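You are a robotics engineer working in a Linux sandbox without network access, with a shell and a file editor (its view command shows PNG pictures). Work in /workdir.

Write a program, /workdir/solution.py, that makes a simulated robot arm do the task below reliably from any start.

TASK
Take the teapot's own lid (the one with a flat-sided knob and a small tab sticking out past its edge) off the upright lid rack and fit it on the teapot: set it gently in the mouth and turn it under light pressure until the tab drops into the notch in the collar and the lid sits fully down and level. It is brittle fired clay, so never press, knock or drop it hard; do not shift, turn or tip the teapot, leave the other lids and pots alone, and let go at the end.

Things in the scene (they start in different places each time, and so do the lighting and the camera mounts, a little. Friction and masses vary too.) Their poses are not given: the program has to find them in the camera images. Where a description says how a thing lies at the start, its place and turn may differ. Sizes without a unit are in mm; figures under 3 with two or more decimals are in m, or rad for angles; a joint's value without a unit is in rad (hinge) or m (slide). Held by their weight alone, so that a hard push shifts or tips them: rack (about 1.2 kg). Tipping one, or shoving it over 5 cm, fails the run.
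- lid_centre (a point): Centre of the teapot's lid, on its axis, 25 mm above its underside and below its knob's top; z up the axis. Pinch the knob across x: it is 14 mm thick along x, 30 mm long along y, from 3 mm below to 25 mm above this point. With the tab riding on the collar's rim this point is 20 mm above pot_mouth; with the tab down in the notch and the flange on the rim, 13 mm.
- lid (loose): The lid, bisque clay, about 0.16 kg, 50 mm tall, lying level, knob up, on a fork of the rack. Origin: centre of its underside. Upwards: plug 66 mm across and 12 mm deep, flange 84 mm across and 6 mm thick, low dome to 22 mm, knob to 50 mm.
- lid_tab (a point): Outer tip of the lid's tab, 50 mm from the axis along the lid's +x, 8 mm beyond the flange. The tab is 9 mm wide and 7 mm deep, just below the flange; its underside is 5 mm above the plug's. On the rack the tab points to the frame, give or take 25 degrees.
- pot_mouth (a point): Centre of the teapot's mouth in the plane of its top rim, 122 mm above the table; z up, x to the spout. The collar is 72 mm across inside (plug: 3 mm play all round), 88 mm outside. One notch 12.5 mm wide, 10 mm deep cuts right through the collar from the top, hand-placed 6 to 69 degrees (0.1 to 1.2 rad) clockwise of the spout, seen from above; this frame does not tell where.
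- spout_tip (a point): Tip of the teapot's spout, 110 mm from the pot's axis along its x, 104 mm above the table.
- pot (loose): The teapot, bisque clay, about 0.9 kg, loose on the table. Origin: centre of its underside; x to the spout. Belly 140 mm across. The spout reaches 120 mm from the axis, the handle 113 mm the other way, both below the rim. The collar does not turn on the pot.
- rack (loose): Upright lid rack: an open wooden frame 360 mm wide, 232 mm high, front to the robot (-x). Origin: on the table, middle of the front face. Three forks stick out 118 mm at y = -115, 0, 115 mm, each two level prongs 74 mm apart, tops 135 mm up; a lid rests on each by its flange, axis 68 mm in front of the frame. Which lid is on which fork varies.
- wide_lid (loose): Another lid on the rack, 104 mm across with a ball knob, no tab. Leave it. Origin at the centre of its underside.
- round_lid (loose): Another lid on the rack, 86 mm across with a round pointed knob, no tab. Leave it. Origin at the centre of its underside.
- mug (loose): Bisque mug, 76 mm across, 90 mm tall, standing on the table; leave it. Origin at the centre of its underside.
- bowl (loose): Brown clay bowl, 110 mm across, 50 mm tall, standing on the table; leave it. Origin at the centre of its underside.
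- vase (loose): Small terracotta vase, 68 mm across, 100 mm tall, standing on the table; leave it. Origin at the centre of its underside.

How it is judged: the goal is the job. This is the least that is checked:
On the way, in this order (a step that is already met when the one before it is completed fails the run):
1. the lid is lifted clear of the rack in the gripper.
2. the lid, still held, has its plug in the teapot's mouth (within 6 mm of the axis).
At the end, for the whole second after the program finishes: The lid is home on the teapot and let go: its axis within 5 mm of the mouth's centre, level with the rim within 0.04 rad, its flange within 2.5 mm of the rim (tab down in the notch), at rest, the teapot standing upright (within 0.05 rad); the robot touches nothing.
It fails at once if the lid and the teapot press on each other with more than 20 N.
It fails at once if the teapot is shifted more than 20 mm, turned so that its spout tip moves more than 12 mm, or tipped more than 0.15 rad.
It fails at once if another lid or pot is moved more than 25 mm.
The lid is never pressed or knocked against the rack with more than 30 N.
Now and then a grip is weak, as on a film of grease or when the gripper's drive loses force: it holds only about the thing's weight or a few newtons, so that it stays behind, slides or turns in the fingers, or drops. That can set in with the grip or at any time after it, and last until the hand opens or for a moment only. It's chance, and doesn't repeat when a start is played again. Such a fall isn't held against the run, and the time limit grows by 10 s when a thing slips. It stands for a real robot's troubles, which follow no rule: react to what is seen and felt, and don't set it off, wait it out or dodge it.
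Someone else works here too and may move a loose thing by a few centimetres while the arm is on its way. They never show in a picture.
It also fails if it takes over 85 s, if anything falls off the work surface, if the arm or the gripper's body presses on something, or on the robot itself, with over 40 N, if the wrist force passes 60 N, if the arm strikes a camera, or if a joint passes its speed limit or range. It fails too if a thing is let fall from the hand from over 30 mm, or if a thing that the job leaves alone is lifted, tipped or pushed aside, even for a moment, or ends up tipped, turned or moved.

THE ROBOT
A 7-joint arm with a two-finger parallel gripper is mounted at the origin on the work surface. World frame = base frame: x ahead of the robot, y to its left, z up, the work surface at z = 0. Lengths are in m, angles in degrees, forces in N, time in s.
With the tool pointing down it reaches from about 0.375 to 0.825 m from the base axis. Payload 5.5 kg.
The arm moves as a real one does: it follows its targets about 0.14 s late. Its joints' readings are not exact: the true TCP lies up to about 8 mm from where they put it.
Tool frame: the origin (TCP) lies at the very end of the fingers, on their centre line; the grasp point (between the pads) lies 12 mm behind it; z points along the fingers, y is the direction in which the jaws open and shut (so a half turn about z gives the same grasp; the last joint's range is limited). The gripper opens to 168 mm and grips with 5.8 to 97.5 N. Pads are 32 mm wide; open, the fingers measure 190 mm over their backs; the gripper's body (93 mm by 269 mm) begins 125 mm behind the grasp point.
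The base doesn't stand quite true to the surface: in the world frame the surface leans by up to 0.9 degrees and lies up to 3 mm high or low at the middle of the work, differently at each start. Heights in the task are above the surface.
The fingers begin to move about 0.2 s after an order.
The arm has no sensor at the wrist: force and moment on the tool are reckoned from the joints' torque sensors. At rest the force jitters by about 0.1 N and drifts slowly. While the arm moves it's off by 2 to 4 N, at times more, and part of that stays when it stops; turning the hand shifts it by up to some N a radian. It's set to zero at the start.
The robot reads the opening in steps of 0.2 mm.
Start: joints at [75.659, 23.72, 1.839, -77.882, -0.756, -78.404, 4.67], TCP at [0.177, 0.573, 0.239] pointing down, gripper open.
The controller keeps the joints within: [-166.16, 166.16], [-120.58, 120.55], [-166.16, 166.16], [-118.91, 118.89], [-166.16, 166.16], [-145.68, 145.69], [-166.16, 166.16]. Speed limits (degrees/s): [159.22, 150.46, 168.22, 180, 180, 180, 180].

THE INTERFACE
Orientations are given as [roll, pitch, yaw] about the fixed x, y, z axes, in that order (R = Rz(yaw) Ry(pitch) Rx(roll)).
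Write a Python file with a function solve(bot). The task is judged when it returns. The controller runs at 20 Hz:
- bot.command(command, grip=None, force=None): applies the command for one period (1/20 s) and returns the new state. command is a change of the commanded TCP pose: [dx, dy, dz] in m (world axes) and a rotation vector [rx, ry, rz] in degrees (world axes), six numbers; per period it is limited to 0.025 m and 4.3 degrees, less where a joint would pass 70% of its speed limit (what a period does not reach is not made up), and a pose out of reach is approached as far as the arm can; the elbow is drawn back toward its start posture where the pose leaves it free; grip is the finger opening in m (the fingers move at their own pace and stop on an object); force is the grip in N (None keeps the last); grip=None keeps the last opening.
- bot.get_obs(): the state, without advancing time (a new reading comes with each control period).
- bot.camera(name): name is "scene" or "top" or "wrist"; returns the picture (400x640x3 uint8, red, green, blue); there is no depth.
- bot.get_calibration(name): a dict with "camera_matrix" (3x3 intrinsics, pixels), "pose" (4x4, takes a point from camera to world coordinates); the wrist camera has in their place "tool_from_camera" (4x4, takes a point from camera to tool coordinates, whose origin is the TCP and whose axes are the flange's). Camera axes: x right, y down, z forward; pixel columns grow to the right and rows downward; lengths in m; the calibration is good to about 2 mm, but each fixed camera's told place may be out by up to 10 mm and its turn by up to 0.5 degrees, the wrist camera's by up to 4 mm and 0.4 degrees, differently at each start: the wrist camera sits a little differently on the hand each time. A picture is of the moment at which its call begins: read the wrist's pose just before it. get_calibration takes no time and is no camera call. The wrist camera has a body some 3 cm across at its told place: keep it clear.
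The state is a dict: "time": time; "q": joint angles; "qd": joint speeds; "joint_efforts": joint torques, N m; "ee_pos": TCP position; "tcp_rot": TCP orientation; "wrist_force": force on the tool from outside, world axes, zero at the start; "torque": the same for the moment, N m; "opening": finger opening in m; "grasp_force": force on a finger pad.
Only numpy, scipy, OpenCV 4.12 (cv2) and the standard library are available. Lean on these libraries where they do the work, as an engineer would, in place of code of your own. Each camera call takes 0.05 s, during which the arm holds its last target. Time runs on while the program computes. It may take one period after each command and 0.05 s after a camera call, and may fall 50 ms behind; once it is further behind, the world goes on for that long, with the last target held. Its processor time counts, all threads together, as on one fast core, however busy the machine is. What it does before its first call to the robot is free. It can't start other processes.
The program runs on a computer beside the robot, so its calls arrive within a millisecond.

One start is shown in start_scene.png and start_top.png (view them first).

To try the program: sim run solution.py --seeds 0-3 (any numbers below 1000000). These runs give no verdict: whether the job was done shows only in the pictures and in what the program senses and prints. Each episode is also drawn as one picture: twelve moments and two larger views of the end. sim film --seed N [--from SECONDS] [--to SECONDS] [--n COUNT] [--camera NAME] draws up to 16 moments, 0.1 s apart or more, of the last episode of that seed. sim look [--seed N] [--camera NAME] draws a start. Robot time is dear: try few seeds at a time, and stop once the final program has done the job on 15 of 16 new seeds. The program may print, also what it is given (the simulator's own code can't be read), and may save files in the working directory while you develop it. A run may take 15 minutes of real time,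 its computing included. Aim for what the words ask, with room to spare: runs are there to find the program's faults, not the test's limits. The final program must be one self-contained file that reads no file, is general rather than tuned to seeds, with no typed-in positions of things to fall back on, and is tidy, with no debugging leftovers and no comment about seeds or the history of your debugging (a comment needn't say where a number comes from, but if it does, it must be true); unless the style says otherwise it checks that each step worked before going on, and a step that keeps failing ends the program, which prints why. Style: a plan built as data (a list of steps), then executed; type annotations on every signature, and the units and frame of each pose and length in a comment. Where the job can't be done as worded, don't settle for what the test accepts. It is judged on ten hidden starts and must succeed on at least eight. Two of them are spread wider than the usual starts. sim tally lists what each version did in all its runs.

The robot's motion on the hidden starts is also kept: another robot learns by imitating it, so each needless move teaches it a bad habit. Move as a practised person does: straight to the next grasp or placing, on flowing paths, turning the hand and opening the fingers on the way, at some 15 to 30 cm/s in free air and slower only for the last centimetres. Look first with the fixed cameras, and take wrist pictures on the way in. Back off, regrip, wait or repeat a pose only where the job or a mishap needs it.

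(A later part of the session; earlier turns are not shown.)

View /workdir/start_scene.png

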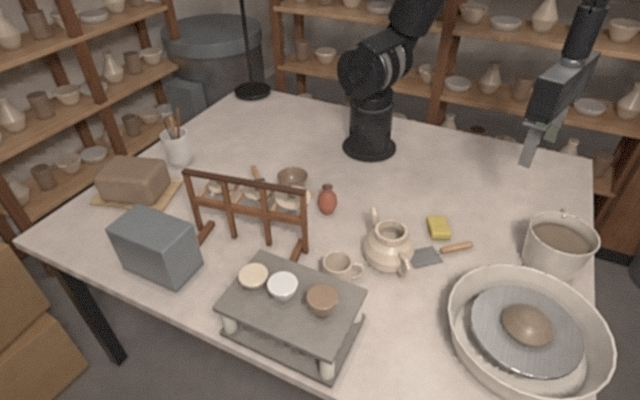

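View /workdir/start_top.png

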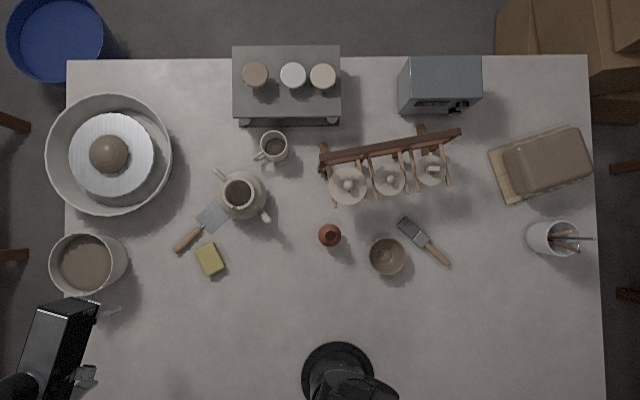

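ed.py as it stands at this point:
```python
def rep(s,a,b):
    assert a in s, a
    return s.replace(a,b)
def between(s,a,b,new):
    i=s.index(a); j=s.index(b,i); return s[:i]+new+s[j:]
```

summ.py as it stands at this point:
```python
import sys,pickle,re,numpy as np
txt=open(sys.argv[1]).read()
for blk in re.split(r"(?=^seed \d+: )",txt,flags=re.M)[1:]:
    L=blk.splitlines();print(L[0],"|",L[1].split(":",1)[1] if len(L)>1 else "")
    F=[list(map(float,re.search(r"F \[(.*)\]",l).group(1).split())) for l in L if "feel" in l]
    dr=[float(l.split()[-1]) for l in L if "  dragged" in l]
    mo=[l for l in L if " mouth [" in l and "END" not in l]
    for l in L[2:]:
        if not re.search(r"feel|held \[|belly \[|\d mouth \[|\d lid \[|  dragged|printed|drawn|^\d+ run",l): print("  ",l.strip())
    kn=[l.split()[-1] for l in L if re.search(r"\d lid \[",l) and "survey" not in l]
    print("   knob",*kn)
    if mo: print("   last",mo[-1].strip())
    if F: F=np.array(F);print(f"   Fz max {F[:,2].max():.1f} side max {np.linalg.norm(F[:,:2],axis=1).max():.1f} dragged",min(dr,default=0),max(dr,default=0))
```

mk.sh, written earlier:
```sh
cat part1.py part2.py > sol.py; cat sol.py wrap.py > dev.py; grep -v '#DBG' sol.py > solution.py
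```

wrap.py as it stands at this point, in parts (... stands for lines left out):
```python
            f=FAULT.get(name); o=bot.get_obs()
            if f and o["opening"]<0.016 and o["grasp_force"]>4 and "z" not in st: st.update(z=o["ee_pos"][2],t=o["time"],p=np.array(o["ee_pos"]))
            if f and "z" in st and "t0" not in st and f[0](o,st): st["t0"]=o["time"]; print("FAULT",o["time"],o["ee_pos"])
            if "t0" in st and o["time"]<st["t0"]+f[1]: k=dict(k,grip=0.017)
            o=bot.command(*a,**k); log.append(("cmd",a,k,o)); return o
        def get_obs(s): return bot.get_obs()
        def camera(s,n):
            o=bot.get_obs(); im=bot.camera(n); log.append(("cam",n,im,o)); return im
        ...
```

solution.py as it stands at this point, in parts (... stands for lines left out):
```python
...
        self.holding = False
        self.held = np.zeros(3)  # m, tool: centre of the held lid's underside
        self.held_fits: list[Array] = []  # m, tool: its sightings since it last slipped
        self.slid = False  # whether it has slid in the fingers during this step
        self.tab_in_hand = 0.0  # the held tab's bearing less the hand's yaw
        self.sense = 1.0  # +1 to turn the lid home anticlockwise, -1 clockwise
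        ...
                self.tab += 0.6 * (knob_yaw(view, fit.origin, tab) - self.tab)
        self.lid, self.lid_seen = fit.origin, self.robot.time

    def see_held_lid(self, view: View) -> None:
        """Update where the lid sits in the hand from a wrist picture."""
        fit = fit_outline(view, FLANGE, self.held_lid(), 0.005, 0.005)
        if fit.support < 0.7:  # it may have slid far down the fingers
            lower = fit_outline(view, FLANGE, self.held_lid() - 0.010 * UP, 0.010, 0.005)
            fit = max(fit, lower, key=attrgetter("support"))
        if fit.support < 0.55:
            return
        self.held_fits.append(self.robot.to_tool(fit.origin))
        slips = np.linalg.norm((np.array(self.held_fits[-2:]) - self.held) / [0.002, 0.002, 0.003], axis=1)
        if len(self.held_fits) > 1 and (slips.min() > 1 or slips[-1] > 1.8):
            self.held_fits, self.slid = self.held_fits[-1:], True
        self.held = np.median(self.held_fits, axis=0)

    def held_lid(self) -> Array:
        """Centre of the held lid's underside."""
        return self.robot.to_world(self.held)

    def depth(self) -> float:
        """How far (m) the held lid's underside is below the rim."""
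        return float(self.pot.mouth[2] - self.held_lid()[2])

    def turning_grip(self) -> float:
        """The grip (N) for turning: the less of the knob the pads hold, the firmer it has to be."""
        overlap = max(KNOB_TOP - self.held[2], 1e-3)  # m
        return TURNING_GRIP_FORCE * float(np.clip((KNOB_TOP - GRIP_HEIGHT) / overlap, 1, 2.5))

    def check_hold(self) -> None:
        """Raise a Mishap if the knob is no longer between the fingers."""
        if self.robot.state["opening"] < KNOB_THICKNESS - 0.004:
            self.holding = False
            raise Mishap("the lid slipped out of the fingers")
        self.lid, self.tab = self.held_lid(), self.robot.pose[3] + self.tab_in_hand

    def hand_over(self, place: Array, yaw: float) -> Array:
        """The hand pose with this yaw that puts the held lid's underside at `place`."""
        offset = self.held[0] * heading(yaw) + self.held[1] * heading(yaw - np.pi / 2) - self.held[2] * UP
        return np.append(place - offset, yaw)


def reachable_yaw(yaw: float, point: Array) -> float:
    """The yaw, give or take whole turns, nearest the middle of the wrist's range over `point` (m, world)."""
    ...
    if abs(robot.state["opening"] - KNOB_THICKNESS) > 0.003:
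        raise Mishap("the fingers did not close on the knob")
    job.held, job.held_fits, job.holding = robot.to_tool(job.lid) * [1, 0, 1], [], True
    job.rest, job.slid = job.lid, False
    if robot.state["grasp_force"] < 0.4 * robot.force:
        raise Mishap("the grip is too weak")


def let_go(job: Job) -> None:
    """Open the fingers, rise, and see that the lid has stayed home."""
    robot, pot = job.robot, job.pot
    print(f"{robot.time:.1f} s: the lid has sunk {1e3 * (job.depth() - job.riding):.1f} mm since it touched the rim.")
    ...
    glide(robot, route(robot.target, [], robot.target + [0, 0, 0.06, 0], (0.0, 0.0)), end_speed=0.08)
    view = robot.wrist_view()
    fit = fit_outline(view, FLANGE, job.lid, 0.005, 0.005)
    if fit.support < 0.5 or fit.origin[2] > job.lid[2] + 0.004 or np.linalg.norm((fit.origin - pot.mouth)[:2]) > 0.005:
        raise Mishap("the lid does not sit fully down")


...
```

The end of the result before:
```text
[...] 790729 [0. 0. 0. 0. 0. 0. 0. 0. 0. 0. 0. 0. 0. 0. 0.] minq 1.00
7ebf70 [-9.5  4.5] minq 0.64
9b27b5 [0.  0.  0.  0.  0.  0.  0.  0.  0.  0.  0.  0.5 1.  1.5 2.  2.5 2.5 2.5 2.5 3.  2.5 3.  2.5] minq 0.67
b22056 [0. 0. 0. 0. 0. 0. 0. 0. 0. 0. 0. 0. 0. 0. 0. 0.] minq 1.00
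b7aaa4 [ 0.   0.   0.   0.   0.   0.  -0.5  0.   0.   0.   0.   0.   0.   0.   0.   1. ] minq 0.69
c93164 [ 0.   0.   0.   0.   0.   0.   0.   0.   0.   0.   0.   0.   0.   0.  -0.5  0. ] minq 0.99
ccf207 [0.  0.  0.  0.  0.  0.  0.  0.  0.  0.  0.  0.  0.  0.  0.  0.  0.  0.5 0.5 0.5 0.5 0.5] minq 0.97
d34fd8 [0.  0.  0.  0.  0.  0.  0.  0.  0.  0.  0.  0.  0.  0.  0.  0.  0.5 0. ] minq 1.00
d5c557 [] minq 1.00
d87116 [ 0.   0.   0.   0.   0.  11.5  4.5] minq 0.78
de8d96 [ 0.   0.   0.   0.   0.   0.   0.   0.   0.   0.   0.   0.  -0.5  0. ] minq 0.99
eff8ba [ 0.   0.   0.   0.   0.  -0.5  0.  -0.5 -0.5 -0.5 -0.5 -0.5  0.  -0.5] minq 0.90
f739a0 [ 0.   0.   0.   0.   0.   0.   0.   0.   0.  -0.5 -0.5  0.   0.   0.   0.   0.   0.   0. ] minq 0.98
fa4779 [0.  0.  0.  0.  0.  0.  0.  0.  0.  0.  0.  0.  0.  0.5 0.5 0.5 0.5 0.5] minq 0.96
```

```bash
cd /workdir && cat > e7.py <<'E'
from ed import *
s=open("part2.py").read()
s=between(s,"    def see_held_lid(","    def held_lid(",'''    def see_held_lid(self, view: View) -> None:
        """Update where the lid sits in the hand from a wrist picture.

        Close over the pot the collar's edges blur the flange's depth, so there the knob gives it.
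        """
        at_pot = np.linalg.norm(self.held_lid() - self.pot.mouth) < 0.06
        if at_pot:
            self.follow_knob(view)
        else:
            self.knob = None
        fit = fit_outline(view, FLANGE, self.held_lid(), 0.005, 0.001 if at_pot else 0.005)
        if fit.support < 0.7 and not at_pot:  # it may have slid far down the fingers
            lower = fit_outline(view, FLANGE, self.held_lid() - 0.010 * UP, 0.010, 0.005)
            fit = max(fit, lower, key=attrgetter("support"))
        print(f"{self.robot.time:.2f} held {(self.robot.to_tool(fit.origin)*1e3).round(1)} sup {fit.support:.2f} open {self.robot.state['opening']:.4f} F {self.robot.state['grasp_force']:.1f}")  #DBG
        if fit.support < 0.55:
            return
        sighting = self.robot.to_tool(fit.origin)
        self.held_fits.append(at_height(sighting, self.held[2]) if at_pot else sighting)
        slips = np.linalg.norm((np.array(self.held_fits[-2:]) - self.held) / [0.002, 0.002, 0.0045], axis=1)
        if len(self.held_fits) > 1 and (slips.min() > 1 or slips[-1] > 1.8):
            print(f"{self.robot.time:.2f} SLID")  #DBG
            self.held_fits, self.slid = self.held_fits[-1:], True
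        self.held = np.median(self.held_fits, axis=0)

    def follow_knob(self, view: View) -> None:
        """Follow the held knob along the fingers by matching its edges with those first seen at the pot."""
        slides = 0.0005 * np.arange(-20, 21)  # m, tool z
        edges = knob_edges(view, self.robot.tool, self.held, slides)
        if self.knob is None:
            self.knob = edges[20]
        mismatch = np.mean((edges - self.knob) ** 2, axis=1)
        slide = slides[np.argmin(mismatch)]
        print(f"{self.robot.time:.2f} held knob slide {slide*1e3:.1f} q {mismatch.min() / (mismatch[20]+1e-9):.2f}")  #DBG
        if abs(slide) > 0.0012 and mismatch.min() < 0.6 * mismatch[20]:
            self.held = self.held + slide * UP
            self.held_fits, self.slid = [self.held], True
            print(f"{self.robot.time:.2f} KNOB SLID {slide*1e3:.1f}")  #DBG

''')
s=rep(s,'''        self.slid = False  #''','''        self.knob: Array | None = None  # its knob_edges() on arriving over the pot
        self.slid = False  #''')
s=rep(s,"job.rest, job.slid = job.lid, False","job.rest, job.slid, job.knob = job.lid, False, None")
s=rep(s,'''    if fit.support < 0.5 or fit.origin[2] > job.lid[2] + 0.004 or np.linalg.norm((fit.origin - pot.mouth)[:2]) > 0.005:
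''','''    off = float(np.linalg.norm((fit.origin - pot.mouth)[:2]))
    if fit.support < 0.5 or fit.origin[2] > job.lid[2] + 0.010 or off > 0.005:
''')
s=rep(s,"the lid does not sit fully down","the lid has not stayed in the mouth")
s=rep(s,"see that the lid has stayed home","see that the lid has stayed in the mouth")
open("part2.py","w").write(s)
w=open("wrap.py").read()
w=rep(w,"k=dict(k,grip=0.017)","k=dict(k,grip=f[2] if len(f)>2 else 0.017)")
w=rep(w,'''o=bot.command(*a,**k); log.append(("cmd",a,k,o)); return o''','''o=bot.command(*a,**k); log.append(("cmd",a,k,o)); return fake(o)''')
w=rep(w,"def get_obs(s): return bot.get_obs()","def get_obs(s): return fake(bot.get_obs())")
w=rep(w,"    class B:",'''    def fake(o):
        f=FAULT.get(name)
        return dict(o,grasp_force=10.) if f and len(f)>3 and "t0" in st and o["opening"]<0.016 else o
    class B:''')
open("wrap.py","w").write(w)
E
python3 e7.py; sh mk.sh; cat > faults.txt <<'E'
FAULTS={"c93164":(lambda o,s:o["time"]>11.9,6,0.0141,True),"d34fd8":(lambda o,s:o["time"]>11.9,4,0.0141)}
E
cat dev.py faults.txt > devf.py; sim run devf.py --seeds 20,21,23 > out.txt; python3 summ.py out.txt;  awk '/^seed 21: /,/^seed 23/' out.txt | awk '/TOUCH/,0' | cut -c1-110
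```

```text
seed 20: ran (15.12 s, 0.07 s of it while the program computed) |  {'wrist_N': 5.71, 'joint_speed': 0.27}
   LOG fa4779
   survey [0.4453 0.2316 0.1204] spout 148 notch 120.24195345227774 True lid [ 0.4848 -0.1047  0.1222] 3.000000000000001 mount [ 0.0688 -0.025  -0.2356]
   8.03 held knob slide 0.0 q 0.00
   8.22 held knob slide 0.0 q 1.00
   8.43 held knob slide 0.0 q 1.00
   8.62 held knob slide 0.0 q 1.00
   8.72 held knob slide 0.0 q 1.00
   9.03 held knob slide -0.5 q 0.83
   9.32 held knob slide -0.5 q 0.73
   TOUCH depth 3.4
   10.12 held knob slide -0.5 q 0.64
   10.32 held knob slide -0.5 q 0.65
   10.53 held knob slide -0.5 q 0.80
   10.72 held knob slide -0.5 q 0.82
   10.93 held knob slide -1.0 q 0.79
   11.12 held knob slide -0.5 q 0.86
   11.32 held knob slide -0.5 q 0.96
   11.53 held knob slide -0.5 q 0.97
   11.72 held knob slide -0.5 q 0.98
   DOWN sunk 6.1
   12.9 s: the lid has sunk 6.1 mm since it touched the rim.
   END rose 1.4 sup 0.92 lid-mouth [-1.1  0.3 -8.1] knob along tab 0.0 0.33 tab-notch -1.2 side 0
   The lid is home after 13.8 s.
   knob 0.80 0.85 0.84 0.81 0.05 -0.11 0.06 0.27
   last 7.22 mouth [0.4502 0.2459 0.1223] sup 0.90 seen 0.77 notch 119 0.323 w 0.77 -> 119.6 True spout 148
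   Fz max 7.0 side max 5.1 dragged 0.0 0.0
seed 21: ran (33.35 s, 0.9 s of it while the program computed) |  {'wrist_N': 9.92, 'joint_speed': 0.5}
   LOG c93164
   survey [0.5093 0.2756 0.1216] spout 272 notch 206.72685297903033 True lid [ 0.5341 -0.2286  0.1228] -32.0 mount [ 0.0672 -0.0257 -0.2361]
   8.77 held knob slide 0.0 q 0.00
   8.97 held knob slide 0.0 q 1.00
   9.17 held knob slide 0.5 q 0.96
   9.37 held knob slide 0.0 q 1.00
   9.47 held knob slide 0.0 q 1.00
   9.77 held knob slide 0.5 q 0.88
   10.07 held knob slide 0.5 q 0.87
   TOUCH depth 3.6
   10.87 held knob slide 1.0 q 0.90
   11.07 held knob slide 1.5 q 0.83
   11.27 held knob slide 1.5 q 0.81
   11.47 held knob slide 1.5 q 0.84
   11.67 held knob slide 2.0 q 0.85
   11.87 held knob slide 10.0 q 0.85
   FAULT 11.9167 [0.50321917 0.27048279 0.15349217]
   12.07 held knob slide 10.0 q 0.80
   12.27 held knob slide 10.0 q 0.78
   12.57 held knob slide 10.0 q 0.73
   12.77 held knob slide 2.0 q 0.78
   12.97 held knob slide 0.5 q 0.91
   13.17 held knob slide 1.0 q 0.88
   13.37 held knob slide 0.5 q 0.94
   13.57 held knob slide 0.5 q 0.92
   13.77 held knob slide 0.5 q 0.99
   13.97 held knob slide 0.5 q 0.94
   14.17 held knob slide 0.0 q 1.00
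   14.37 held knob slide 0.0 q 1.00
   14.57 held knob slide 0.0 q 1.00
   14.77 held knob slide -0.5 q 0.99
   14.97 held knob slide -0.5 q 0.95
   15.17 held knob slide -1.0 q 0.89
   15.37 held knob slide -1.0 q 0.96
   15.57 held knob slide -1.0 q 0.89
   15.77 held knob slide -1.0 q 0.93
   15.97 held knob slide -1.5 q 0.88
   16.1 s, turn home: the lid met no seat
   16.22 held knob slide -1.5 q 0.85
   16.42 held knob slide 0.0 q 1.00
   16.62 held knob slide 5.5 q 0.69
   16.82 SLID
   18.3 s, carry: the lid slipped out of the fingers
   19.27 search [0.501  0.2728 0.1124] tab -150 score 0.86
   22.75 held knob slide 0.0 q 0.00
   22.95 held knob slide 0.0 q 1.00
   23.15 held knob slide -0.5 q 0.68
   25.55 held knob slide 0.0 q 0.00
   25.75 held knob slide 0.0 q 1.00
   25.95 held knob slide 0.0 q 1.00
   26.15 held knob slide 0.0 q 1.00
   26.25 held knob slide 0.0 q 1.00
   26.55 held knob slide 0.0 q 1.00
   26.85 held knob slide 0.5 q 0.71
   TOUCH depth 4.8
   27.90 held knob slide 0.5 q 0.77
   28.10 held knob slide 1.0 q 0.73
   28.30 held knob slide 0.5 q 0.87
   28.50 held knob slide 0.5 q 0.88
   28.70 held knob slide 0.5 q 0.85
   28.90 held knob slide 0.5 q 0.87
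   29.10 held knob slide 1.0 q 0.77
   29.30 held knob slide 1.0 q 0.80
   29.50 held knob slide 1.0 q 0.80
   29.70 held knob slide 1.0 q 0.82
   DOWN sunk 6.9
   31.1 s: the lid has sunk 6.9 mm since it touched the rim.
   END rose 4.3 sup 0.86 lid-mouth [ 0.4  0.7 -7.4] knob along tab -3.0 -0.30 tab-notch -0.4 side -180
   The lid is home after 31.9 s.
   knob 0.84 0.88 0.84 0.86 0.88 0.87 0.85 0.87 0.86 0.90 0.93 0.52 -0.12 0.11
   last 24.95 mouth [0.5006 0.272  0.1235] sup 0.86 seen 0.70 notch 214 0.041 w 0.98 -> 208.5 True spout 272
   Fz max 11.2 side max 4.9 dragged -0.0 -0.0
seed 23: ran (31.07 s, 0.07 s of it while the program computed) |  {'wrist_N': 7.9, 'joint_speed': 0.24}
   LOG d34fd8
   survey [0.4408 0.3425 0.121 ] spout 60 notch 31.073705186495303 True lid [ 0.5938 -0.0484  0.1224] -17.0 mount [ 0.0701 -0.0258 -0.2334]
   7.72 held knob slide 0.0 q 0.00
   7.92 held knob slide 0.0 q 1.00
   8.12 held knob slide 0.0 q 1.00
   8.32 held knob slide 0.0 q 1.00
   8.43 held knob slide 0.0 q 1.00
   8.72 held knob slide 0.0 q 1.00
   9.03 held knob slide 0.0 q 1.00
   9.32 held knob slide 0.5 q 0.81
   TOUCH depth 4.3
   10.12 held knob slide 0.5 q 0.64
   10.32 held knob slide 0.5 q 0.66
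   10.53 held knob slide 0.5 q 0.80
   10.72 held knob slide 0.5 q 0.80
   10.93 held knob slide 0.5 q 0.78
   11.12 held knob slide 0.5 q 0.81
   11.32 held knob slide 0.5 q 0.87
   11.53 held knob slide 0.5 q 0.89
   11.72 held knob slide 0.5 q 0.89
   11.93 held knob slide 0.5 q 0.89
   FAULT 11.975 [0.4405916  0.35214711 0.15119876]
   12.12 held knob slide 0.5 q 0.90
   12.32 held knob slide 7.5 q 0.57
   12.32 KNOB SLID 7.5
   12.53 held knob slide -1.5 q 0.89
   12.72 held knob slide -2.0 q 0.88
   12.93 held knob slide -1.5 q 0.95
   13.12 held knob slide -1.0 q 0.96
   13.32 held knob slide -3.5 q 0.78
   13.4 s, turn home: the lid met no seat
   13.53 held knob slide -3.5 q 0.81
   13.72 held knob slide 6.0 q 0.58
   13.72 KNOB SLID 6.0
   13.93 held knob slide -9.5 q 0.70
   16.3 s, carry: the lid slipped out of the fingers
   19.57 held knob slide 0.0 q 0.00
   19.77 held knob slide 0.0 q 1.00
   19.98 held knob slide -0.5 q 0.40
   22.38 held knob slide 0.0 q 0.00
   22.57 held knob slide 0.0 q 1.00
   22.77 held knob slide 0.0 q 1.00
   22.98 held knob slide 0.0 q 1.00
   23.07 held knob slide 0.0 q 1.00
   23.38 held knob slide 0.0 q 1.00
   23.68 held knob slide 0.0 q 1.00
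   23.98 held knob slide 0.0 q 1.00
   TOUCH depth 4.3
   24.82 held knob slide 0.5 q 0.24
   25.02 held knob slide 0.5 q 0.23
   25.23 held knob slide 1.0 q 0.54
   25.43 held knob slide 1.0 q 0.52
   DOWN sunk 1.5
   25.73 held knob slide 1.0 q 0.67
   25.93 held knob slide 1.0 q 0.71
   26.12 held knob slide 1.0 q 0.80
   26.32 held knob slide 1.0 q 0.77
   26.52 held knob slide 1.0 q 0.76
   26.73 held knob slide 1.0 q 0.74
   26.93 held knob slide 1.0 q 0.72
   27.12 held knob slide 1.5 q 0.77
   27.32 held knob slide 1.5 q 0.77
   27.52 held knob slide 1.5 q 0.75
   27.73 held knob slide 1.5 q 0.75
   27.93 held knob slide 1.5 q 0.75
   DOWN sunk 7.2
   28.9 s: the lid has sunk 7.2 mm since it touched the rim.
   END rose 0.2 sup 0.79 lid-mouth [  0.9  -0.2 -11.3] knob along tab -1.0 0.40 tab-notch 3.0 side 0
   The lid is home after 29.7 s.
   knob 0.84 0.12 -0.01 0.11 0.17 0.26 0.61 0.66 0.65 0.63 0.50 0.50 0.50 0.51 0.56
   last 21.77 mouth [0.4418 0.3514 0.123 ] sup 0.94 seen 0.70 notch 30 0.226 w 0.97 -> 30.6 True spout 60
   Fz max 10.4 side max 3.3 dragged -1.5 0.0
    TOUCH depth 3.6
    10.87 held knob slide 1.0 q 0.90
    10.87 held [-0.7  0.2 30.6] sup 0.91 open 0.0142 F 6.0
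      dragged -0.0
      feel 10.97 tgt 1.57 d 3.51 off [0.3 0.4] tab 12.0 F [-0.7 -1.3  4.6]
      feel 11.02 tgt 1.46 d 3.40 off [0.4 0.4] tab 11.8 F [-1.  -0.4  4.2]
      feel 11.07 tgt 1.42 d 3.36 off [0.4 0.4] tab 11.4 F [-0.7 -0.1  3.8]
    11.07 held knob slide 1.5 q 0.83
    11.07 held [-0.7  0.  30.7] sup 0.91 open 0.0141 F 12.0
      dragged -0.0
      feel 11.17 tgt 1.42 d 3.36 off [0.4 0.5] tab 10.8 F [-0.2 -0.7  3.6]
      feel 11.22 tgt 1.42 d 3.36 off [0.4 0.5] tab 10.4 F [0.1 0.1 3.7]
      feel 11.27 tgt 1.42 d 3.36 off [0.4 0.5] tab 9.9 F [0.5 0.1 4.5]
    11.27 held knob slide 1.5 q 0.81
    11.27 held [-0.8  0.1 30.6] sup 0.89 open 0.0141 F 12.0
      dragged -0.0
      feel 11.37 tgt 1.42 d 3.36 off [0.3 0.5] tab 9.1 F [1.5 0.7 2.8]
      feel 11.42 tgt 1.41 d 3.36 off [0.4 0.5] tab 8.7 F [0.4 0.4 3.7]
      feel 11.47 tgt 1.36 d 3.31 off [0.5 0.1] tab 8.1 F [ 1.1 -0.   4.2]
    11.47 held knob slide 1.5 q 0.84
    11.47 held [-0.8 -0.  30.6] sup 0.88 open 0.0141 F 12.0
      dragged -0.0
      feel 11.57 tgt 1.21 d 3.15 off [ 0.8 -0.8] tab 7.2 F [0.5 0.8 1.3]
      feel 11.62 tgt 0.93 d 3.11 off [ 0.7 -0.8] tab 6.8 F [-1.   0.7  0.8]
      feel 11.67 tgt 0.55 d 3.07 off [ 0.5 -0.7] tab 6.3 F [-0.4 -0.5 -0.2]
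    11.67 held knob slide 2.0 q 0.85
    11.67 held [-0.7 -0.1 30.8] sup 0.98 open 0.0139 F 12.0
      dragged -0.0
      feel 11.77 tgt -0.08 d 3.06 off [ 0.1 -0.3] tab 5.7 F [ 0.2  0.1 -0.4]
      feel 11.82 tgt -0.40 d 3.06 off [ 0.1 -0.2] tab 5.5 F [ 0.  -0.5  0.4]
      feel 11.87 tgt -0.53 d 3.06 off [ 0.3 -0. ] tab 5.4 F [-1.1 -0.6  1.2]
    11.87 held knob slide 10.0 q 0.85
    11.87 held [-0.8 -0.2 30.6] sup 0.91 open 0.0141 F 12.0
      dragged -0.0
    FAULT 11.9167 [0.50321917 0.27048279 0.15349217]
      feel 11.97 tgt -0.60 d 3.23 off [0.9 0.3] tab 5.3 F [-1.2 -1.5  2.5]
      feel 12.02 tgt -0.18 d 3.40 off [1.  0.3] tab 5.2 F [-0.4 -1.3  3.2]
      feel 12.07 tgt 0.11 d 3.56 off [1.1 0.4] tab 5.0 F [ 0.  -2.2  4.5]
    12.07 held knob slide 10.0 q 0.80
    12.07 held [-0.7  0.2 30.6] sup 0.88 open 0.0141 F 10.0
      dragged -0.0
      feel 12.17 tgt 0.52 d 3.92 off [0.6 1. ] tab 4.7 F [ 1.1 -1.3  5.2]
      feel 12.22 tgt 0.74 d 4.12 off [0.3 1.3] tab 4.4 F [0.3 0.4 3.1]
      feel 12.27 tgt 1.04 d 4.41 off [0.  1.4] tab 4.0 F [ 0.   0.2 -2.7]
    12.27 held knob slide 10.0 q 0.78
    12.27 held [-0.9 -1.8 30.5] sup 0.68 open 0.0141 F 10.0
      dragged -0.0
      feel 12.37 tgt 0.18 d 4.80 off [-0.2  1.2] tab 3.2 F [-0.7  0.3  3. ]
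      feel 12.42 tgt 0.77 d 4.92 off [-0.2  1.2] tab 3.0 F [-0.8  0.4  3.4]
      feel 12.47 tgt 0.74 d 5.19 off [-0.2  1.2] tab 2.8 F [1.5 1.5 4.8]
      feel 12.52 tgt 0.72 d 5.47 off [-0.2  1.3] tab 2.6 F [2.1 0.1 5.3]
      feel 12.57 tgt 0.73 d 5.78 off [-0.3  1.3] tab 2.5 F [ 2.1 -0.3  4.4]
    12.57 held knob slide 10.0 q 0.73
    12.57 held [-0.8 -0.8 30.6] sup 0.71 open 0.0141 F 10.0
      feel 12.67 tgt 0.79 d 6.44 off [-0.3  1.2] tab 2.4 F [-0.7  0.2  2.6]
      feel 12.72 tgt 0.78 d 6.73 off [-0.3  1. ] tab 2.4 F [-0.9  0.9  2.7]
      feel 12.77 tgt 0.92 d 7.02 off [-0.2  0.8] tab 2.4 F [-0.3  0.8  3.2]
    12.77 held knob slide 2.0 q 0.78
    12.77 held [-1.3 -0.5 30.7] sup 0.82 open 0.0141 F 10.0
      feel 12.87 tgt 1.14 d 7.54 off [-0.1  0.5] tab 2.4 F [-1.1  0.   2.8]
      feel 12.92 tgt 1.18 d 7.73 off [-0.1  0.5] tab 2.4 F [-1.5  0.4  2.5]
      feel 12.97 tgt 1.22 d 7.92 off [-0.   0.4] tab 2.4 F [-1.7  0.4  2.5]
    12.97 held knob slide 0.5 q 0.91
    12.97 held [-1.8 -0.5 30.5] sup 0.82 open 0.0141 F 10.0
      feel 13.07 tgt 1.33 d 8.33 off [-0.   0.4] tab 2.4 F [-0.8  0.1  2.8]
      feel 13.12 tgt 1.34 d 8.49 off [-0.   0.4] tab 2.4 F [-0.4 -0.4  2.6]
      feel 13.17 tgt 1.38 d 8.68 off [-0.   0.4] tab 2.4 F [-0.8 -0.4  2.1]
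    13.17 held knob slide 1.0 q 0.88
    13.17 held [-1.9 -0.3 30.5] sup 0.89 open 0.0141 F 10.0
      feel 13.27 tgt 1.48 d 9.08 off [-0.   0.4] tab 2.4 F [-1.5  0.1  2.1]
      feel 13.32 tgt 1.50 d 9.25 off [-0.   0.4] tab 2.4 F [-1.  -0.2  1.9]
      feel 13.37 tgt 1.53 d 9.43 off [-0.   0.4] tab 2.4 F [-0.6  0.2  1.8]
    13.37 held knob slide 0.5 q 0.94
    13.37 held [-2.  -0.2 30.5] sup 0.91 open 0.0141 F 10.0
      feel 13.47 tgt 1.61 d 9.81 off [-0.   0.3] tab 2.4 F [-0.4  0.7  1.9]
      feel 13.52 tgt 1.62 d 9.97 off [-0.   0.3] tab 2.4 F [-0.5  0.2  1.7]
      feel 13.57 tgt 1.65 d 10.15 off [-0.   0.3] tab 2.4 F [ 0.5 -0.4  2.5]
    13.57 held knob slide 0.5 q 0.92
    13.57 held [-2.1 -0.2 30.3] sup 0.96 open 0.0141 F 10.0
      feel 13.67 tgt 1.72 d 10.52 off [-0.1  0.3] tab 2.4 F [ 1.6 -0.2  2.3]
      feel 13.72 tgt 1.73 d 10.68 off [-0.1  0.3] tab 2.4 F [1.6 0.1 1.8]
      feel 13.77 tgt 1.75 d 10.85 off [-0.1  0.3] tab 2.4 F [1.4 0.  1.7]
    13.77 held knob slide 0.5 q 0.99
    13.77 held [-2.1 -0.1 30.2] sup 0.96 open 0.0141 F 10.0
      feel 13.87 tgt 1.82 d 11.22 off [-0.1  0.3] tab 2.4 F [ 0.5 -1.3  2.6]
      feel 13.92 tgt 1.82 d 11.37 off [-0.1  0.3] tab 2.4 F [ 1.  -1.5  2. ]
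      feel 13.97 tgt 1.84 d 11.54 off [-0.1  0.3] tab 2.4 F [ 0.7 -0.8  2.4]
    13.97 held knob slide 0.5 q 0.94
    13.97 held [-2.1 -0.1 30.1] sup 0.95 open 0.0141 F 10.0
      feel 14.07 tgt 1.89 d 11.89 off [-0.1  0.3] tab 2.4 F [ 1.3 -1.3  2.5]
      feel 14.12 tgt 1.79 d 11.94 off [-0.1  0.3] tab 2.4 F [ 1.4 -1.4  2.6]
      feel 14.17 tgt 1.66 d 11.96 off [-0.1  0.3] tab 2.4 F [ 1.4 -1.3  2.5]
    14.17 held knob slide 0.0 q 1.00
    14.17 held [-2.1 -0.1 30. ] sup 0.95 open 0.0141 F 10.0
      feel 14.27 tgt 1.38 d 11.98 off [-0.1  0.3] tab 2.4 F [ 0.9 -1.   2.7]
      feel 14.32 tgt 1.24 d 11.99 off [-0.1  0.3] tab 2.4 F [ 0.4 -1.5  2.8]
      feel 14.37 tgt 1.16 d 12.06 off [-0.1  0.3] tab 2.4 F [ 0.4 -1.4  2.7]
    14.37 held knob slide 0.0 q 1.00
    14.37 held [-2.1 -0.  30.1] sup 0.96 open 0.0141 F 10.0
      feel 14.47 tgt 1.10 d 12.30 off [-0.   0.4] tab 2.4 F [ 0.5 -1.1  2.4]
      feel 14.52 tgt 1.07 d 12.42 off [0.  0.4] tab 2.4 F [ 0.6 -0.3  2.4]
      feel 14.57 tgt 1.06 d 12.56 off [0.1 0.4] tab 2.4 F [ 0.3 -0.8  2.8]
    14.57 held knob slide 0.0 q 1.00
    14.57 held [-2.2 -0.  30.1] sup 0.91 open 0.0141 F 10.0
      feel 14.67 tgt 1.08 d 12.88 off [0.  0.4] tab 2.4 F [-0.2 -0.5  2.7]
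      feel 14.72 tgt 1.06 d 13.01 off [0.  0.4] tab 2.4 F [-0.4 -0.6  2.4]
      feel 14.77 tgt 1.05 d 13.15 off [0.1 0.4] tab 2.4 F [-0.5 -0.7  2.6]
    14.77 held knob slide -0.5 q 0.99
    14.77 held [-2.2 -0.  29.8] sup 1.00 open 0.0141 F 10.0
      feel 14.87 tgt 1.06 d 13.46 off [0.1 0.4] tab 2.4 F [-0.8 -0.2  3. ]
      feel 14.92 tgt 1.03 d 13.58 off [0.1 0.4] tab 2.4 F [-0.9 -0.5  2.7]
      feel 14.97 tgt 1.02 d 13.72 off [0.1 0.5] tab 2.4 F [-1.2 -0.7  2.3]
    14.97 held knob slide -0.5 q 0.95
    14.97 held [-2.2 -0.  29.7] sup 0.98 open 0.0141 F 10.0
      feel 15.07 tgt 1.02 d 14.02 off [0.1 0.4] tab 2.4 F [-1.4 -0.6  1.7]
      feel 15.12 tgt 0.99 d 14.14 off [0.1 0.5] tab 2.4 F [-1.3 -0.4  2.2]
      feel 15.17 tgt 0.98 d 14.28 off [0.1 0.5] tab 2.4 F [-1.3 -0.4  2.3]
    15.17 held knob slide -1.0 q 0.89
    15.17 held [-2.2 -0.1 29.7] sup 0.91 open 0.0141 F 10.0
      feel 15.27 tgt 0.96 d 14.56 off [0.1 0.5] tab 2.4 F [-0.6 -0.4  1.6]
      feel 15.32 tgt 0.93 d 14.68 off [0.1 0.5] tab 2.4 F [-0.4 -0.4  1.8]
      feel 15.37 tgt 0.92 d 14.82 off [0.1 0.5] tab 2.4 F [-0.2 -0.2  1.6]
    15.37 held knob slide -1.0 q 0.96
    15.37 held [-2.3 -0.  29.7] sup 0.91 open 0.0141 F 10.0
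      feel 15.47 tgt 0.90 d 15.10 off [0.1 0.5] tab 2.4 F [-0.1 -0.5  1.8]
      feel 15.52 tgt 0.86 d 15.21 off [0.1 0.5] tab 2.4 F [-0.1  0.1  2. ]
      feel 15.57 tgt 0.84 d 15.34 off [0.1 0.5] tab 2.4 F [-0.1 -0.2  2.3]
    15.57 held knob slide -1.0 q 0.89
    15.57 held [-2.4  0.  29.8] sup 0.84 open 0.0141 F 10.0
      feel 15.67 tgt 0.81 d 15.61 off [0.1 0.5] tab 2.4 F [-0.2 -0.3  2.6]
      feel 15.72 tgt 0.78 d 15.73 off [0.1 0.5] tab 2.4 F [-0.2 -0.7  3.3]
      feel 15.77 tgt 0.75 d 15.85 off [0.1 0.5] tab 2.4 F [-0.2 -0.5  3.2]
    15.77 held knob slide -1.0 q 0.93
    15.77 held [-2.5 -0.  29.9] sup 0.86 open 0.0141 F 10.0
      feel 15.87 tgt 0.71 d 16.12 off [0.2 0.5] tab 2.4 F [-0.4 -0.8  3.4]
      feel 15.92 tgt 0.67 d 16.23 off [0.2 0.5] tab 2.4 F [-0.3 -0.5  3.2]
      feel 15.97 tgt 0.65 d 16.35 off [0.2 0.5] tab 2.4 F [ 0.2 -0.1  3.2]
    15.97 held knob slide -1.5 q 0.88
    15.97 held [-2.5 -0.1 29.9] sup 0.80 open 0.0141 F 10.0
      feel 16.07 tgt 0.60 d 16.60 off [0.2 0.6] tab 2.4 F [0.6 0.1 2.9]
      feel 16.12 tgt 0.56 d 16.71 off [0.2 0.6] tab 2.4 F [ 1.1 -0.4  3.7]
    16.1 s, turn home: the lid met no seat
    16.22 held knob slide -1.5 q 0.85
    16.22 held [-2.6 -0.  29.8] sup 0.82 open 0.0141 F 10.0
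    16.22    belly [-0.2 -0.   0.1] sup 0.86 seen 0.66 doubt [0.6 0.6 0.9]
    16.42 held knob slide 0.0 q 1.00
    16.42 held [-2.  -0.5 29.9] sup 0.98 open 0.0141 F 10.0
    16.42    belly [-0.2 -0.   0.2] sup 0.90 seen 0.66 doubt [0.7 0.7 1. ]
    16.62 held knob slide 5.5 q 0.69
    16.62 held [ 0.9 -4.7 30.8] sup 0.50 open 0.0141 F 10.0
    16.62    belly [-0.2  0.1  0.4] sup 0.93 seen 0.62 doubt [0.8 0.8 1.1]
    16.82 held [ 6.3  1.8 42.8] sup 0.61 open 0.0141 F 10.0
    16.82 SLID
    16.82    belly [-0.2  0.2  0.4] sup 0.92 seen 0.57 doubt [1.1 1.1 1.3]
    17.02 held [ 7.3 -0.9 53.3] sup 0.52 open 0.0141 F 10.0
    17.02    belly [-0.4  0.3 -0.2] sup 0.94 seen 0.54 doubt [1.3 1.3 1.5]
    17.22 held [11.  -2.8 43.9] sup 0.44 open 0.0141 F 10.0
    17.22    belly [-0.3  0.4  0.6] sup 0.96 seen 0.53 doubt [1.3 1.3 1.6]
    17.42 held [-2.4  3.4 50.3] sup 0.32 open 0.0141 F 10.0
    17.42    belly [-0.3  0.2  0. ] sup 0.96 seen 0.59 doubt [1.1 1.1 1.5]
    17.62 held [13.2  9.3 54.5] sup 0.26 open 0.0141 F 10.0
    17.62    belly [-0.5  0.5  0.1] sup 0.95 seen 0.71 doubt [1.1 1.1 1.5]
    17.82 held [13.3 -7.6 57.1] sup 0.30 open 0.0141 F 10.0
    17.82    belly [-0.8  0.6 -0. ] sup 0.95 seen 0.86 doubt [1.3 1.3 1.7]
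    18.02 held [ 9.8 -2.9 45.5] sup 0.28 open 0.0141 F 10.0
    18.02    belly [-0.6  0.3 -0.6] sup 0.98 seen 0.97 doubt [1.2 1.2 1.7]
    18.3 s, carry: the lid slipped out of the fingers
    19.27 search [0.501  0.2728 0.1124] tab -150 score 0.86
    20.15 lid [0.5011 0.2728 0.1125] sup 1.00 seen 1.00 tab -150.0 knob 0.87
    20.35 lid [0.501  0.2728 0.1128] sup 1.00 seen 1.00 tab -150.0 knob 0.85
    20.55 lid [0.5011 0.2727 0.1124] sup 1.00 seen 1.00 tab -150.0 knob 0.87
    20.75 lid [0.5012 0.2727 0.1128] sup 1.00 seen 1.00 tab -150.0 knob 0.86
    20.95 lid [0.5012 0.2726 0.1127] sup 0.99 seen 0.96 tab -150.0 knob 0.90
    21.15 lid [0.5014 0.2726 0.1131] sup 1.00 seen 0.89 tab -150.0 knob 0.93
    21.35 lid [0.5016 0.2725 0.1129] sup 1.00 seen 0.76 tab -148.0 knob 0.52
    21.55 lid [0.502  0.2725 0.115 ] sup 0.91 seen 0.62 tab -149.0 knob -0.12
    21.75 lid [0.5019 0.2723 0.1148] sup 1.00 seen 0.46 tab -149.0 knob 0.11
    22.75 held knob slide 0.0 q 0.00
    22.75 held [-0.2 -0.2 29.7] sup 0.95 open 0.0139 F 10.0
    22.75    belly [ 0.9 -0.9  0.2] sup 0.88 seen 0.67 doubt [0.8 0.8 1.2]
    22.95 held knob slide 0.0 q 1.00
    22.95 held [ 0.1 -0.4 29.8] sup 0.98 open 0.0139 F 10.0
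    22.95    belly [-1.2  0.3  0.3] sup 0.93 seen 0.66 doubt [0.9 0.9 1.5]
    23.15 held knob slide -0.5 q 0.68
    23.15 held [ 0.  -0.4 29.9] sup 0.93 open 0.0139 F 10.0
    23.15    belly [-1.1  0.3 -0. ] sup 0.96 seen 0.61 doubt [1.  1.  1.5]
    23.35 held [ 0.5 -0.6 29.9] sup 0.76 open 0.0139 F 10.0
    23.35    belly [-1.   0.5  0.2] sup 0.96 seen 0.58 doubt [1.2 1.2 1.6]
    23.55 held [ 0.4 -0.4 30.7] sup 0.95 open 0.0139 F 10.0
    23.55    belly [-0.9  0.6  0.4] sup 0.96 seen 0.57 doubt [1.4 1.4 1.7]
    23.75 held [ 0.4 -0.4 30.8] sup 0.88 open 0.0139 F 10.0
    23.75    belly [-0.6  0.4  0.3] sup 0.96 seen 0.57 doubt [1.3 1.3 1.7]
    23.95 held [ 0.4 -0.6 30.4] sup 0.91 open 0.0139 F 10.0
    23.95    belly [-0.4  0.4  0.6] sup 0.96 seen 0.61 doubt [1.  1.  1.5]
    24.15 held [ 0.3 -0.3 29.7] sup 0.81 open 0.0139 F 10.0
    24.15 mouth [0.5004 0.2721 0.1232] sup 0.80 seen 0.82 notch 209 0.358 w 0.99 -> 208.2 True spout 272
    24.35 held [ 0.5 -0.3 29.3] sup 0.91 open 0.0139 F 10.0
    24.35 mouth [0.5004 0.2721 0.1235] sup 0.92 seen 1.00 notch 209 0.377 w 0.98 -> 208.4 True spout 272
    24.55 held [ 0.5 -0.3 29. ] sup 0.95 open 0.0139 F 10.0
    24.55 mouth [0.5004 0.2721 0.1234] sup 0.93 seen 1.00 notch 208 0.328 w 0.96 -> 208.4 True spout 272
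    24.75 held [ 0.4 -0.3 29.7] sup 0.93 open 0.0139 F 10.0
    24.75 mouth [0.5004 0.2721 0.1234] sup 0.93 seen 1.00 notch 209 0.348 w 0.97 -> 208.5 True spout 272
    24.95 held [-0.  -0.3 30.6] sup 0.88 open 0.0139 F 10.0
    24.95 mouth [0.5006 0.272  0.1235] sup 0.86 seen 0.70 notch 214 0.041 w 0.98 -> 208.5 True spout 272
    25.15 held [ 0.5 -0.4 30.2] sup 0.95 open 0.0139 F 10.0
    25.15    belly [-0.  -0.5  0.6] sup 0.94 seen 0.59 doubt [1.2 1.2 1.8]
    25.35 held [ 0.4 -0.4 30.1] sup 0.84 open 0.0139 F 10.0
    25.35    belly [ 0.1 -0.4  0.8] sup 0.94 seen 0.57 doubt [1.3 1.3 1.8]
    25.55 held knob slide 0.0 q 0.00
    25.55 held [-0.1 -0.3 29.9] sup 0.93 open 0.0139 F 10.0
    25.55    belly [ 0.1 -0.4  1.1] sup 0.92 seen 0.59 doubt [1.3 1.3 1.9]
    25.75 held knob slide 0.0 q 1.00
    25.75 held [-0.  -0.3 29.8] sup 0.93 open 0.0139 F 10.0
    25.75    belly [ 0.1 -0.3  0.9] sup 0.96 seen 0.61 doubt [1.2 1.2 1.7]
    25.95 held knob slide 0.0 q 1.00
    25.95 held [ 0.  -0.3 29.9] sup 0.95 open 0.0139 F 10.0
    25.95    belly [ 0.1 -0.1  0.4] sup 0.96 seen 0.62 doubt [1.  1.  1.5]
    26.15 held knob slide 0.0 q 1.00
    26.15 held [ 0.1 -0.3 29.9] sup 0.96 open 0.0139 F 10.0
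    26.15    belly [ 0.  -0.1  0.4] sup 0.93 seen 0.63 doubt [0.8 0.8 1.3]
    26.25 held knob slide 0.0 q 1.00
    26.25 held [ 0.1 -0.3 30. ] sup 0.95 open 0.0139 F 10.0
    26.25    belly [ 0.  -0.2  0.1] sup 0.95 seen 0.63 doubt [0.7 0.7 1.1]
      feel 26.35 tgt -0.33 d -5.95 off [0.1 0.2] tab 11.9 F [-0.7 -0.7  0.4]
      feel 26.40 tgt -0.47 d -5.49 off [0.2 0.3] tab 11.9 F [-0.4 -1.3  1.1]
      feel 26.45 tgt -0.44 d -4.91 off [0.3 0.3] tab 11.9 F [-1.  -1.3  0. ]
      feel 26.50 tgt -0.28 d -4.23 off [0.2 0.3] tab 11.9 F [-1.1 -0.6  0.1]
      feel 26.55 tgt -0.04 d -3.54 off [0.2 0.2] tab 11.9 F [-0.7  0.4  0.3]
    26.55 held knob slide 0.0 q 1.00
    26.55 held [ 0.1 -0.3 30. ] sup 0.93 open 0.0139 F 10.0
    26.55    belly [ 0.  -0.1  0.2] sup 0.93 seen 0.64 doubt [0.6 0.6 1. ]
      feel 26.65 tgt 0.39 d -2.35 off [-0.   0.2] tab 11.9 F [-0.4  1.2 -0.4]
      feel 26.70 tgt 0.42 d -1.97 off [-0.   0.3] tab 11.9 F [-0.7  0.7 -0.4]
      feel 26.75 tgt 0.44 d -1.60 off [0.  0.3] tab 11.9 F [ 0.2  0.3 -0.7]
      feel 26.80 tgt 0.46 d -1.22 off [0.  0.3] tab 11.9 F [0.7 1.  0.1]
      feel 26.85 tgt 0.48 d -0.85 off [0.  0.3] tab 11.9 F [ 1.3  1.2 -0. ]
    26.85 held knob slide 0.5 q 0.71
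    26.85 held [ 0.2 -0.3 30. ] sup 0.95 open 0.0139 F 10.0
      feel 26.95 tgt 0.47 d -0.17 off [-0.   0.3] tab 11.9 F [0.5 0.5 0.2]
      feel 27.00 tgt 0.41 d 0.12 off [0.  0.3] tab 11.9 F [ 0.4  0.6 -0.3]
      feel 27.05 tgt 0.41 d 0.47 off [0.1 0.3] tab 11.9 F [-0.1  0.7  0.3]
      feel 27.10 tgt 0.45 d 0.86 off [0.  0.3] tab 11.9 F [-0.3  0.1  0.6]
      feel 27.15 tgt 0.50 d 1.26 off [0.  0.3] tab 11.9 F [-1.  -0.1  0.7]
      feel 27.20 tgt 0.55 d 1.64 off [0.  0.3] tab 11.9 F [ 0.2 -0.6  0.6]
      feel 27.25 tgt 0.61 d 2.01 off [-0.   0.3] tab 11.9 F [ 0.1 -0.5  0.7]
      feel 27.30 tgt 0.69 d 2.36 off [-0.   0.3] tab 11.9 F [-0.2 -0.3 -0.1]
      feel 27.35 tgt 0.75 d 2.67 off [-0.   0.3] tab 11.9 F [-0.  -0.4  0.4]
      feel 27.40 tgt 0.82 d 2.96 off [-0.   0.3] tab 11.9 F [-0.2 -1.4  0.2]
      feel 27.45 tgt 0.88 d 3.22 off [-0.   0.3] tab 11.9 F [-0.3 -1.6  0.1]
      feel 27.50 tgt 0.91 d 3.46 off [-0.   0.3] tab 11.9 F [-0.4 -1.2 -0.1]
      feel 27.55 tgt 0.93 d 3.67 off [-0.   0.3] tab 11.9 F [-0.9 -0.9 -0.9]
      feel 27.60 tgt 0.93 d 3.87 off [0.  0.3] tab 11.9 F [-1.1 -1.4 -1.2]
      feel 27.65 tgt 0.92 d 4.07 off [0.  0.3] tab 11.9 F [-1.8 -1.6 -1.4]
      feel 27.70 tgt 0.92 d 4.26 off [0.  0.3] tab 11.9 F [-1.4 -0.9 -0.9]
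      feel 27.75 tgt 0.92 d 4.46 off [0.  0.3] tab 11.9 F [-1.2 -0.5 -0.8]
      feel 27.80 tgt 0.86 d 4.61 off [0.1 0.3] tab 11.9 F [-1.   0.6  2.4]
      feel 27.85 tgt 0.76 d 4.71 off [0.1 0.4] tab 11.9 F [-1.4 -0.1  3.3]
    TOUCH depth 4.8
    27.90 held knob slide 0.5 q 0.77
    27.90 held [ 0.1 -0.1 30. ] sup 0.96 open 0.0141 F 10.0
      dragged -0.0
      feel 28.00 tgt 1.45 d 4.89 off [0.2 0.4] tab 11.9 F [-1.6  0.2  4.6]
      feel 28.05 tgt 1.43 d 4.88 off [0.2 0.4] tab 11.9 F [-0.7 -0.4  4.5]
      feel 28.10 tgt 1.43 d 4.87 off [0.1 0.3] tab 11.5 F [1.5 0.2 5.7]
    28.10 held knob slide 1.0 q 0.73
    28.10 held [ 0.2 -0.1 30. ] sup 1.00 open 0.0139 F 10.0
      dragged -0.0
      feel 28.20 tgt 1.63 d 5.08 off [-0.1 -0.1] tab 10.8 F [3.1 0.9 8.1]
      feel 28.25 tgt 2.10 d 5.21 off [-0.3 -0.2] tab 10.4 F [4.9 0.2 9.8]
      feel 28.30 tgt 2.66 d 5.33 off [-0.5 -0.4] tab 9.9 F [3.9 0.6 8.4]
    28.30 held knob slide 0.5 q 0.87
    28.30 held [ 0.2 -0.  29.9] sup 0.97 open 0.0141 F 10.0
      dragged -0.0
      feel 28.40 tgt 2.82 d 5.45 off [-0.8 -0.7] tab 9.1 F [2.8 1.5 8.6]
      feel 28.45 tgt 2.91 d 5.48 off [-0.9 -0.7] tab 8.6 F [ 1.9 -0.8  8.3]
      feel 28.50 tgt 2.91 d 5.48 off [-0.9 -0.8] tab 8.1 F [ 1.1 -0.4  7. ]
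    28.50 held knob slide 0.5 q 0.88
    28.50 held [ 0.3  0.1 30.1] sup 0.96 open 0.0141 F 10.0
      dragged -0.0
      feel 28.60 tgt 2.80 d 5.51 off [-0.7 -0.9] tab 7.3 F [ 1.9 -2.3  7.8]
      feel 28.65 tgt 2.90 d 5.54 off [-0.6 -0.9] tab 6.8 F [ 1.5 -2.8  8.5]
      feel 28.70 tgt 3.09 d 5.57 off [-0.6 -0.9] tab 6.3 F [ 1.6 -1.8  8.9]
    28.70 held knob slide 0.5 q 0.85
    28.70 held [ 0.2  0.2 30. ] sup 0.97 open 0.0141 F 10.0
      dragged -0.0
      feel 28.80 tgt 3.29 d 5.55 off [-0.5 -0.9] tab 5.5 F [ 1.4 -1.4  6.5]
      feel 28.85 tgt 2.96 d 5.52 off [-0.5 -0.9] tab 5.0 F [ 1.2 -1.2  6.1]
      feel 28.90 tgt 2.77 d 5.49 off [-0.5 -0.8] tab 4.5 F [ 1.3 -1.   6.8]
    28.90 held knob slide 0.5 q 0.87
    28.90 held [ 0.3  0.1 30.1] sup 0.91 open 0.0141 F 10.0
      dragged -0.0
      feel 29.00 tgt 2.90 d 5.58 off [-0.5 -0.9] tab 3.7 F [ 3.4 -0.8  6.7]
      feel 29.05 tgt 2.96 d 5.63 off [-0.5 -0.9] tab 3.2 F [ 2.5 -1.6  6.7]
      feel 29.10 tgt 3.02 d 5.68 off [-0.5 -0.9] tab 2.7 F [ 1.7 -1.7  6.2]
    29.10 held knob slide 1.0 q 0.77
    29.10 held [ 0.2  0.  29.9] sup 0.93 open 0.0141 F 10.0
      dragged -0.0
      feel 29.20 tgt 3.03 d 5.75 off [-0.5 -0.8] tab 1.9 F [-0.8 -1.9  3.9]
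      feel 29.25 tgt 2.94 d 5.71 off [-0.5 -0.4] tab 1.4 F [ 0.1  0.4 -0.2]
      feel 29.30 tgt 2.17 d 5.60 off [-0.3  0.1] tab 0.9 F [ 0.8 -0.2  0.4]
    29.30 held knob slide 1.0 q 0.80
    29.30 held [ 0.2 -0.2 29.9] sup 0.96 open 0.0139 F 10.0
      dragged -0.0
      feel 29.40 tgt 1.55 d 5.46 off [0.3 0.4] tab 0.2 F [ 1.4 -0.6 -0.6]
      feel 29.45 tgt 1.24 d 5.55 off [0.4 0.4] tab -0.0 F [ 1.5  0.  -0.9]
      feel 29.50 tgt 1.04 d 5.69 off [0.3 0.3] tab -0.2 F [ 1.5  0.1 -0.8]
    29.50 held knob slide 1.0 q 0.80
    29.50 held [ 0.1 -0.1 30.1] sup 0.98 open 0.0139 F 10.0
      dragged -0.0
      feel 29.60 tgt 0.78 d 5.90 off [0.2 0.3] tab -0.3 F [ 1.1  0.5 -0.5]
      feel 29.65 tgt 0.65 d 5.96 off [0.2 0.3] tab -0.3 F [ 1.3  0.  -0.9]
      feel 29.70 tgt 0.43 d 6.01 off [0.2 0.3] tab -0.4 F [ 1.3  0.5 -1.2]
    29.70 held knob slide 1.0 q 0.82
    29.70 held [ 0.1 -0.1 30.1] sup 0.96 open 0.0139 F 10.0
      dragged -0.0
      feel 29.80 tgt 0.00 d 6.10 off [0.2 0.2] tab -0.4 F [ 1.5  0.3 -1. ]
      feel 29.85 tgt -0.16 d 6.16 off [0.1 0.2] tab -0.4 F [ 1.1  0.6 -0.9]
      feel 29.90 tgt -0.39 d 6.23 off [0.1 0.2] tab -0.4 F [ 0.6  0.4 -0.9]
      feel 29.95 tgt -0.55 d 6.37 off [0.3 0.3] tab -0.4 F [ 1.2  0.8 -0.5]
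      feel 30.00 tgt -0.48 d 6.73 off [0.4 0.7] tab -0.4 F [ 1.2  1.  -0.2]
      feel 30.05 tgt -0.24 d 7.27 off [0.1 1.1] tab -0.4 F [ 0.9  0.3 -0.3]
      feel 30.10 tgt 0.04 d 7.85 off [-0.2  1.3] tab -0.3 F [ 0.6 -0.1 -1.1]
      feel 30.15 tgt 0.42 d 8.39 off [-0.4  1.4] tab -0.4 F [ 0.6 -0.2 -0.4]
      feel 30.20 tgt 0.69 d 8.81 off [-0.4  1.2] tab -0.4 F [-0.2  0.7  0. ]
      feel 30.25 tgt 0.87 d 9.14 off [-0.3  1. ] tab -0.4 F [ 0.5  1.  -0.8]
      feel 30.30 tgt 0.96 d 9.38 off [-0.2  0.9] tab -0.4 F [ 0.4  1.  -1. ]
      feel 30.35 tgt 0.99 d 9.56 off [-0.   0.7] tab -0.4 F [ 0.3  0.8 -0.7]
      feel 30.40 tgt 1.00 d 9.72 off [0.1 0.6] tab -0.4 F [-0.7  0.8 -0.7]
      feel 30.45 tgt 1.00 d 9.87 off [0.1 0.5] tab -0.4 F [-0.6  0.6 -0.1]
      feel 30.50 tgt 1.00 d 10.02 off [0.2 0.4] tab -0.4 F [0.  0.7 0.4]
      feel 30.55 tgt 1.01 d 10.17 off [0.2 0.4] tab -0.4 F [0.3 0.6 0.3]
      feel 30.60 tgt 1.01 d 10.33 off [0.2 0.3] tab -0.4 F [-0.1  0.3 -0.4]
      feel 30.65 tgt 1.03 d 10.50 off [0.3 0.3] tab -0.4 F [-0.4  0.5 -0.4]
      feel 30.70 tgt 1.04 d 10.65 off [0.3 0.3] tab -0.4 F [-0.2 -0.  -1. ]
      feel 30.75 tgt 1.05 d 10.81 off [0.3 0.3] tab -0.4 F [ 0.1  0.3 -0.8]
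      feel 30.80 tgt 1.05 d 10.97 off [0.3 0.3] tab -0.4 F [ 0.4  0.4 -1.1]
      feel 30.85 tgt 1.06 d 11.12 off [0.3 0.3] tab -0.4 F [ 0.2 -0.2 -1.1]
      feel 30.90 tgt 1.06 d 11.28 off [0.3 0.3] tab -0.4 F [ 0.6 -0.4 -1.2]
      feel 30.95 tgt 1.06 d 11.43 off [0.3 0.3] tab -0.4 F [ 0.9 -0.4 -1.2]
      feel 31.00 tgt 1.06 d 11.58 off [0.3 0.3] tab -0.4 F [ 1.4 -0.6 -0.3]
      feel 31.05 tgt 1.01 d 11.67 off [0.3 0.2] tab -0.4 F [ 1.  -1.   2.5]
      feel 31.10 tgt 0.90 d 11.71 off [0.3 0.2] tab -0.4 F [-0.  -0.8  7.1]
    DOWN sunk 6.9
    31.1 s: the lid has sunk 6.9 mm since it touched the rim.
      feel 31.20 open 0.0141 d 11.74 F [-0.8 -0.8 10. ]
      feel 31.25 open 0.0141 d 11.75 F [-1.1 -0.8 10.5]
      feel 31.30 open 0.0141 d 11.76 F [-1.4 -0.8 11.2]
      feel 31.35 open 0.0188 d 11.80 F [0.8 1.2 1.4]
    END rose 4.3 sup 0.86 lid-mouth [ 0.4  0.7 -7.4] knob along tab -3.0 -0.30 tab-notch -0.4 side -180
    The lid is home after 31.9 s.
seed 23: ran (31.07 s, 0.07 s of it while the program computed)
```

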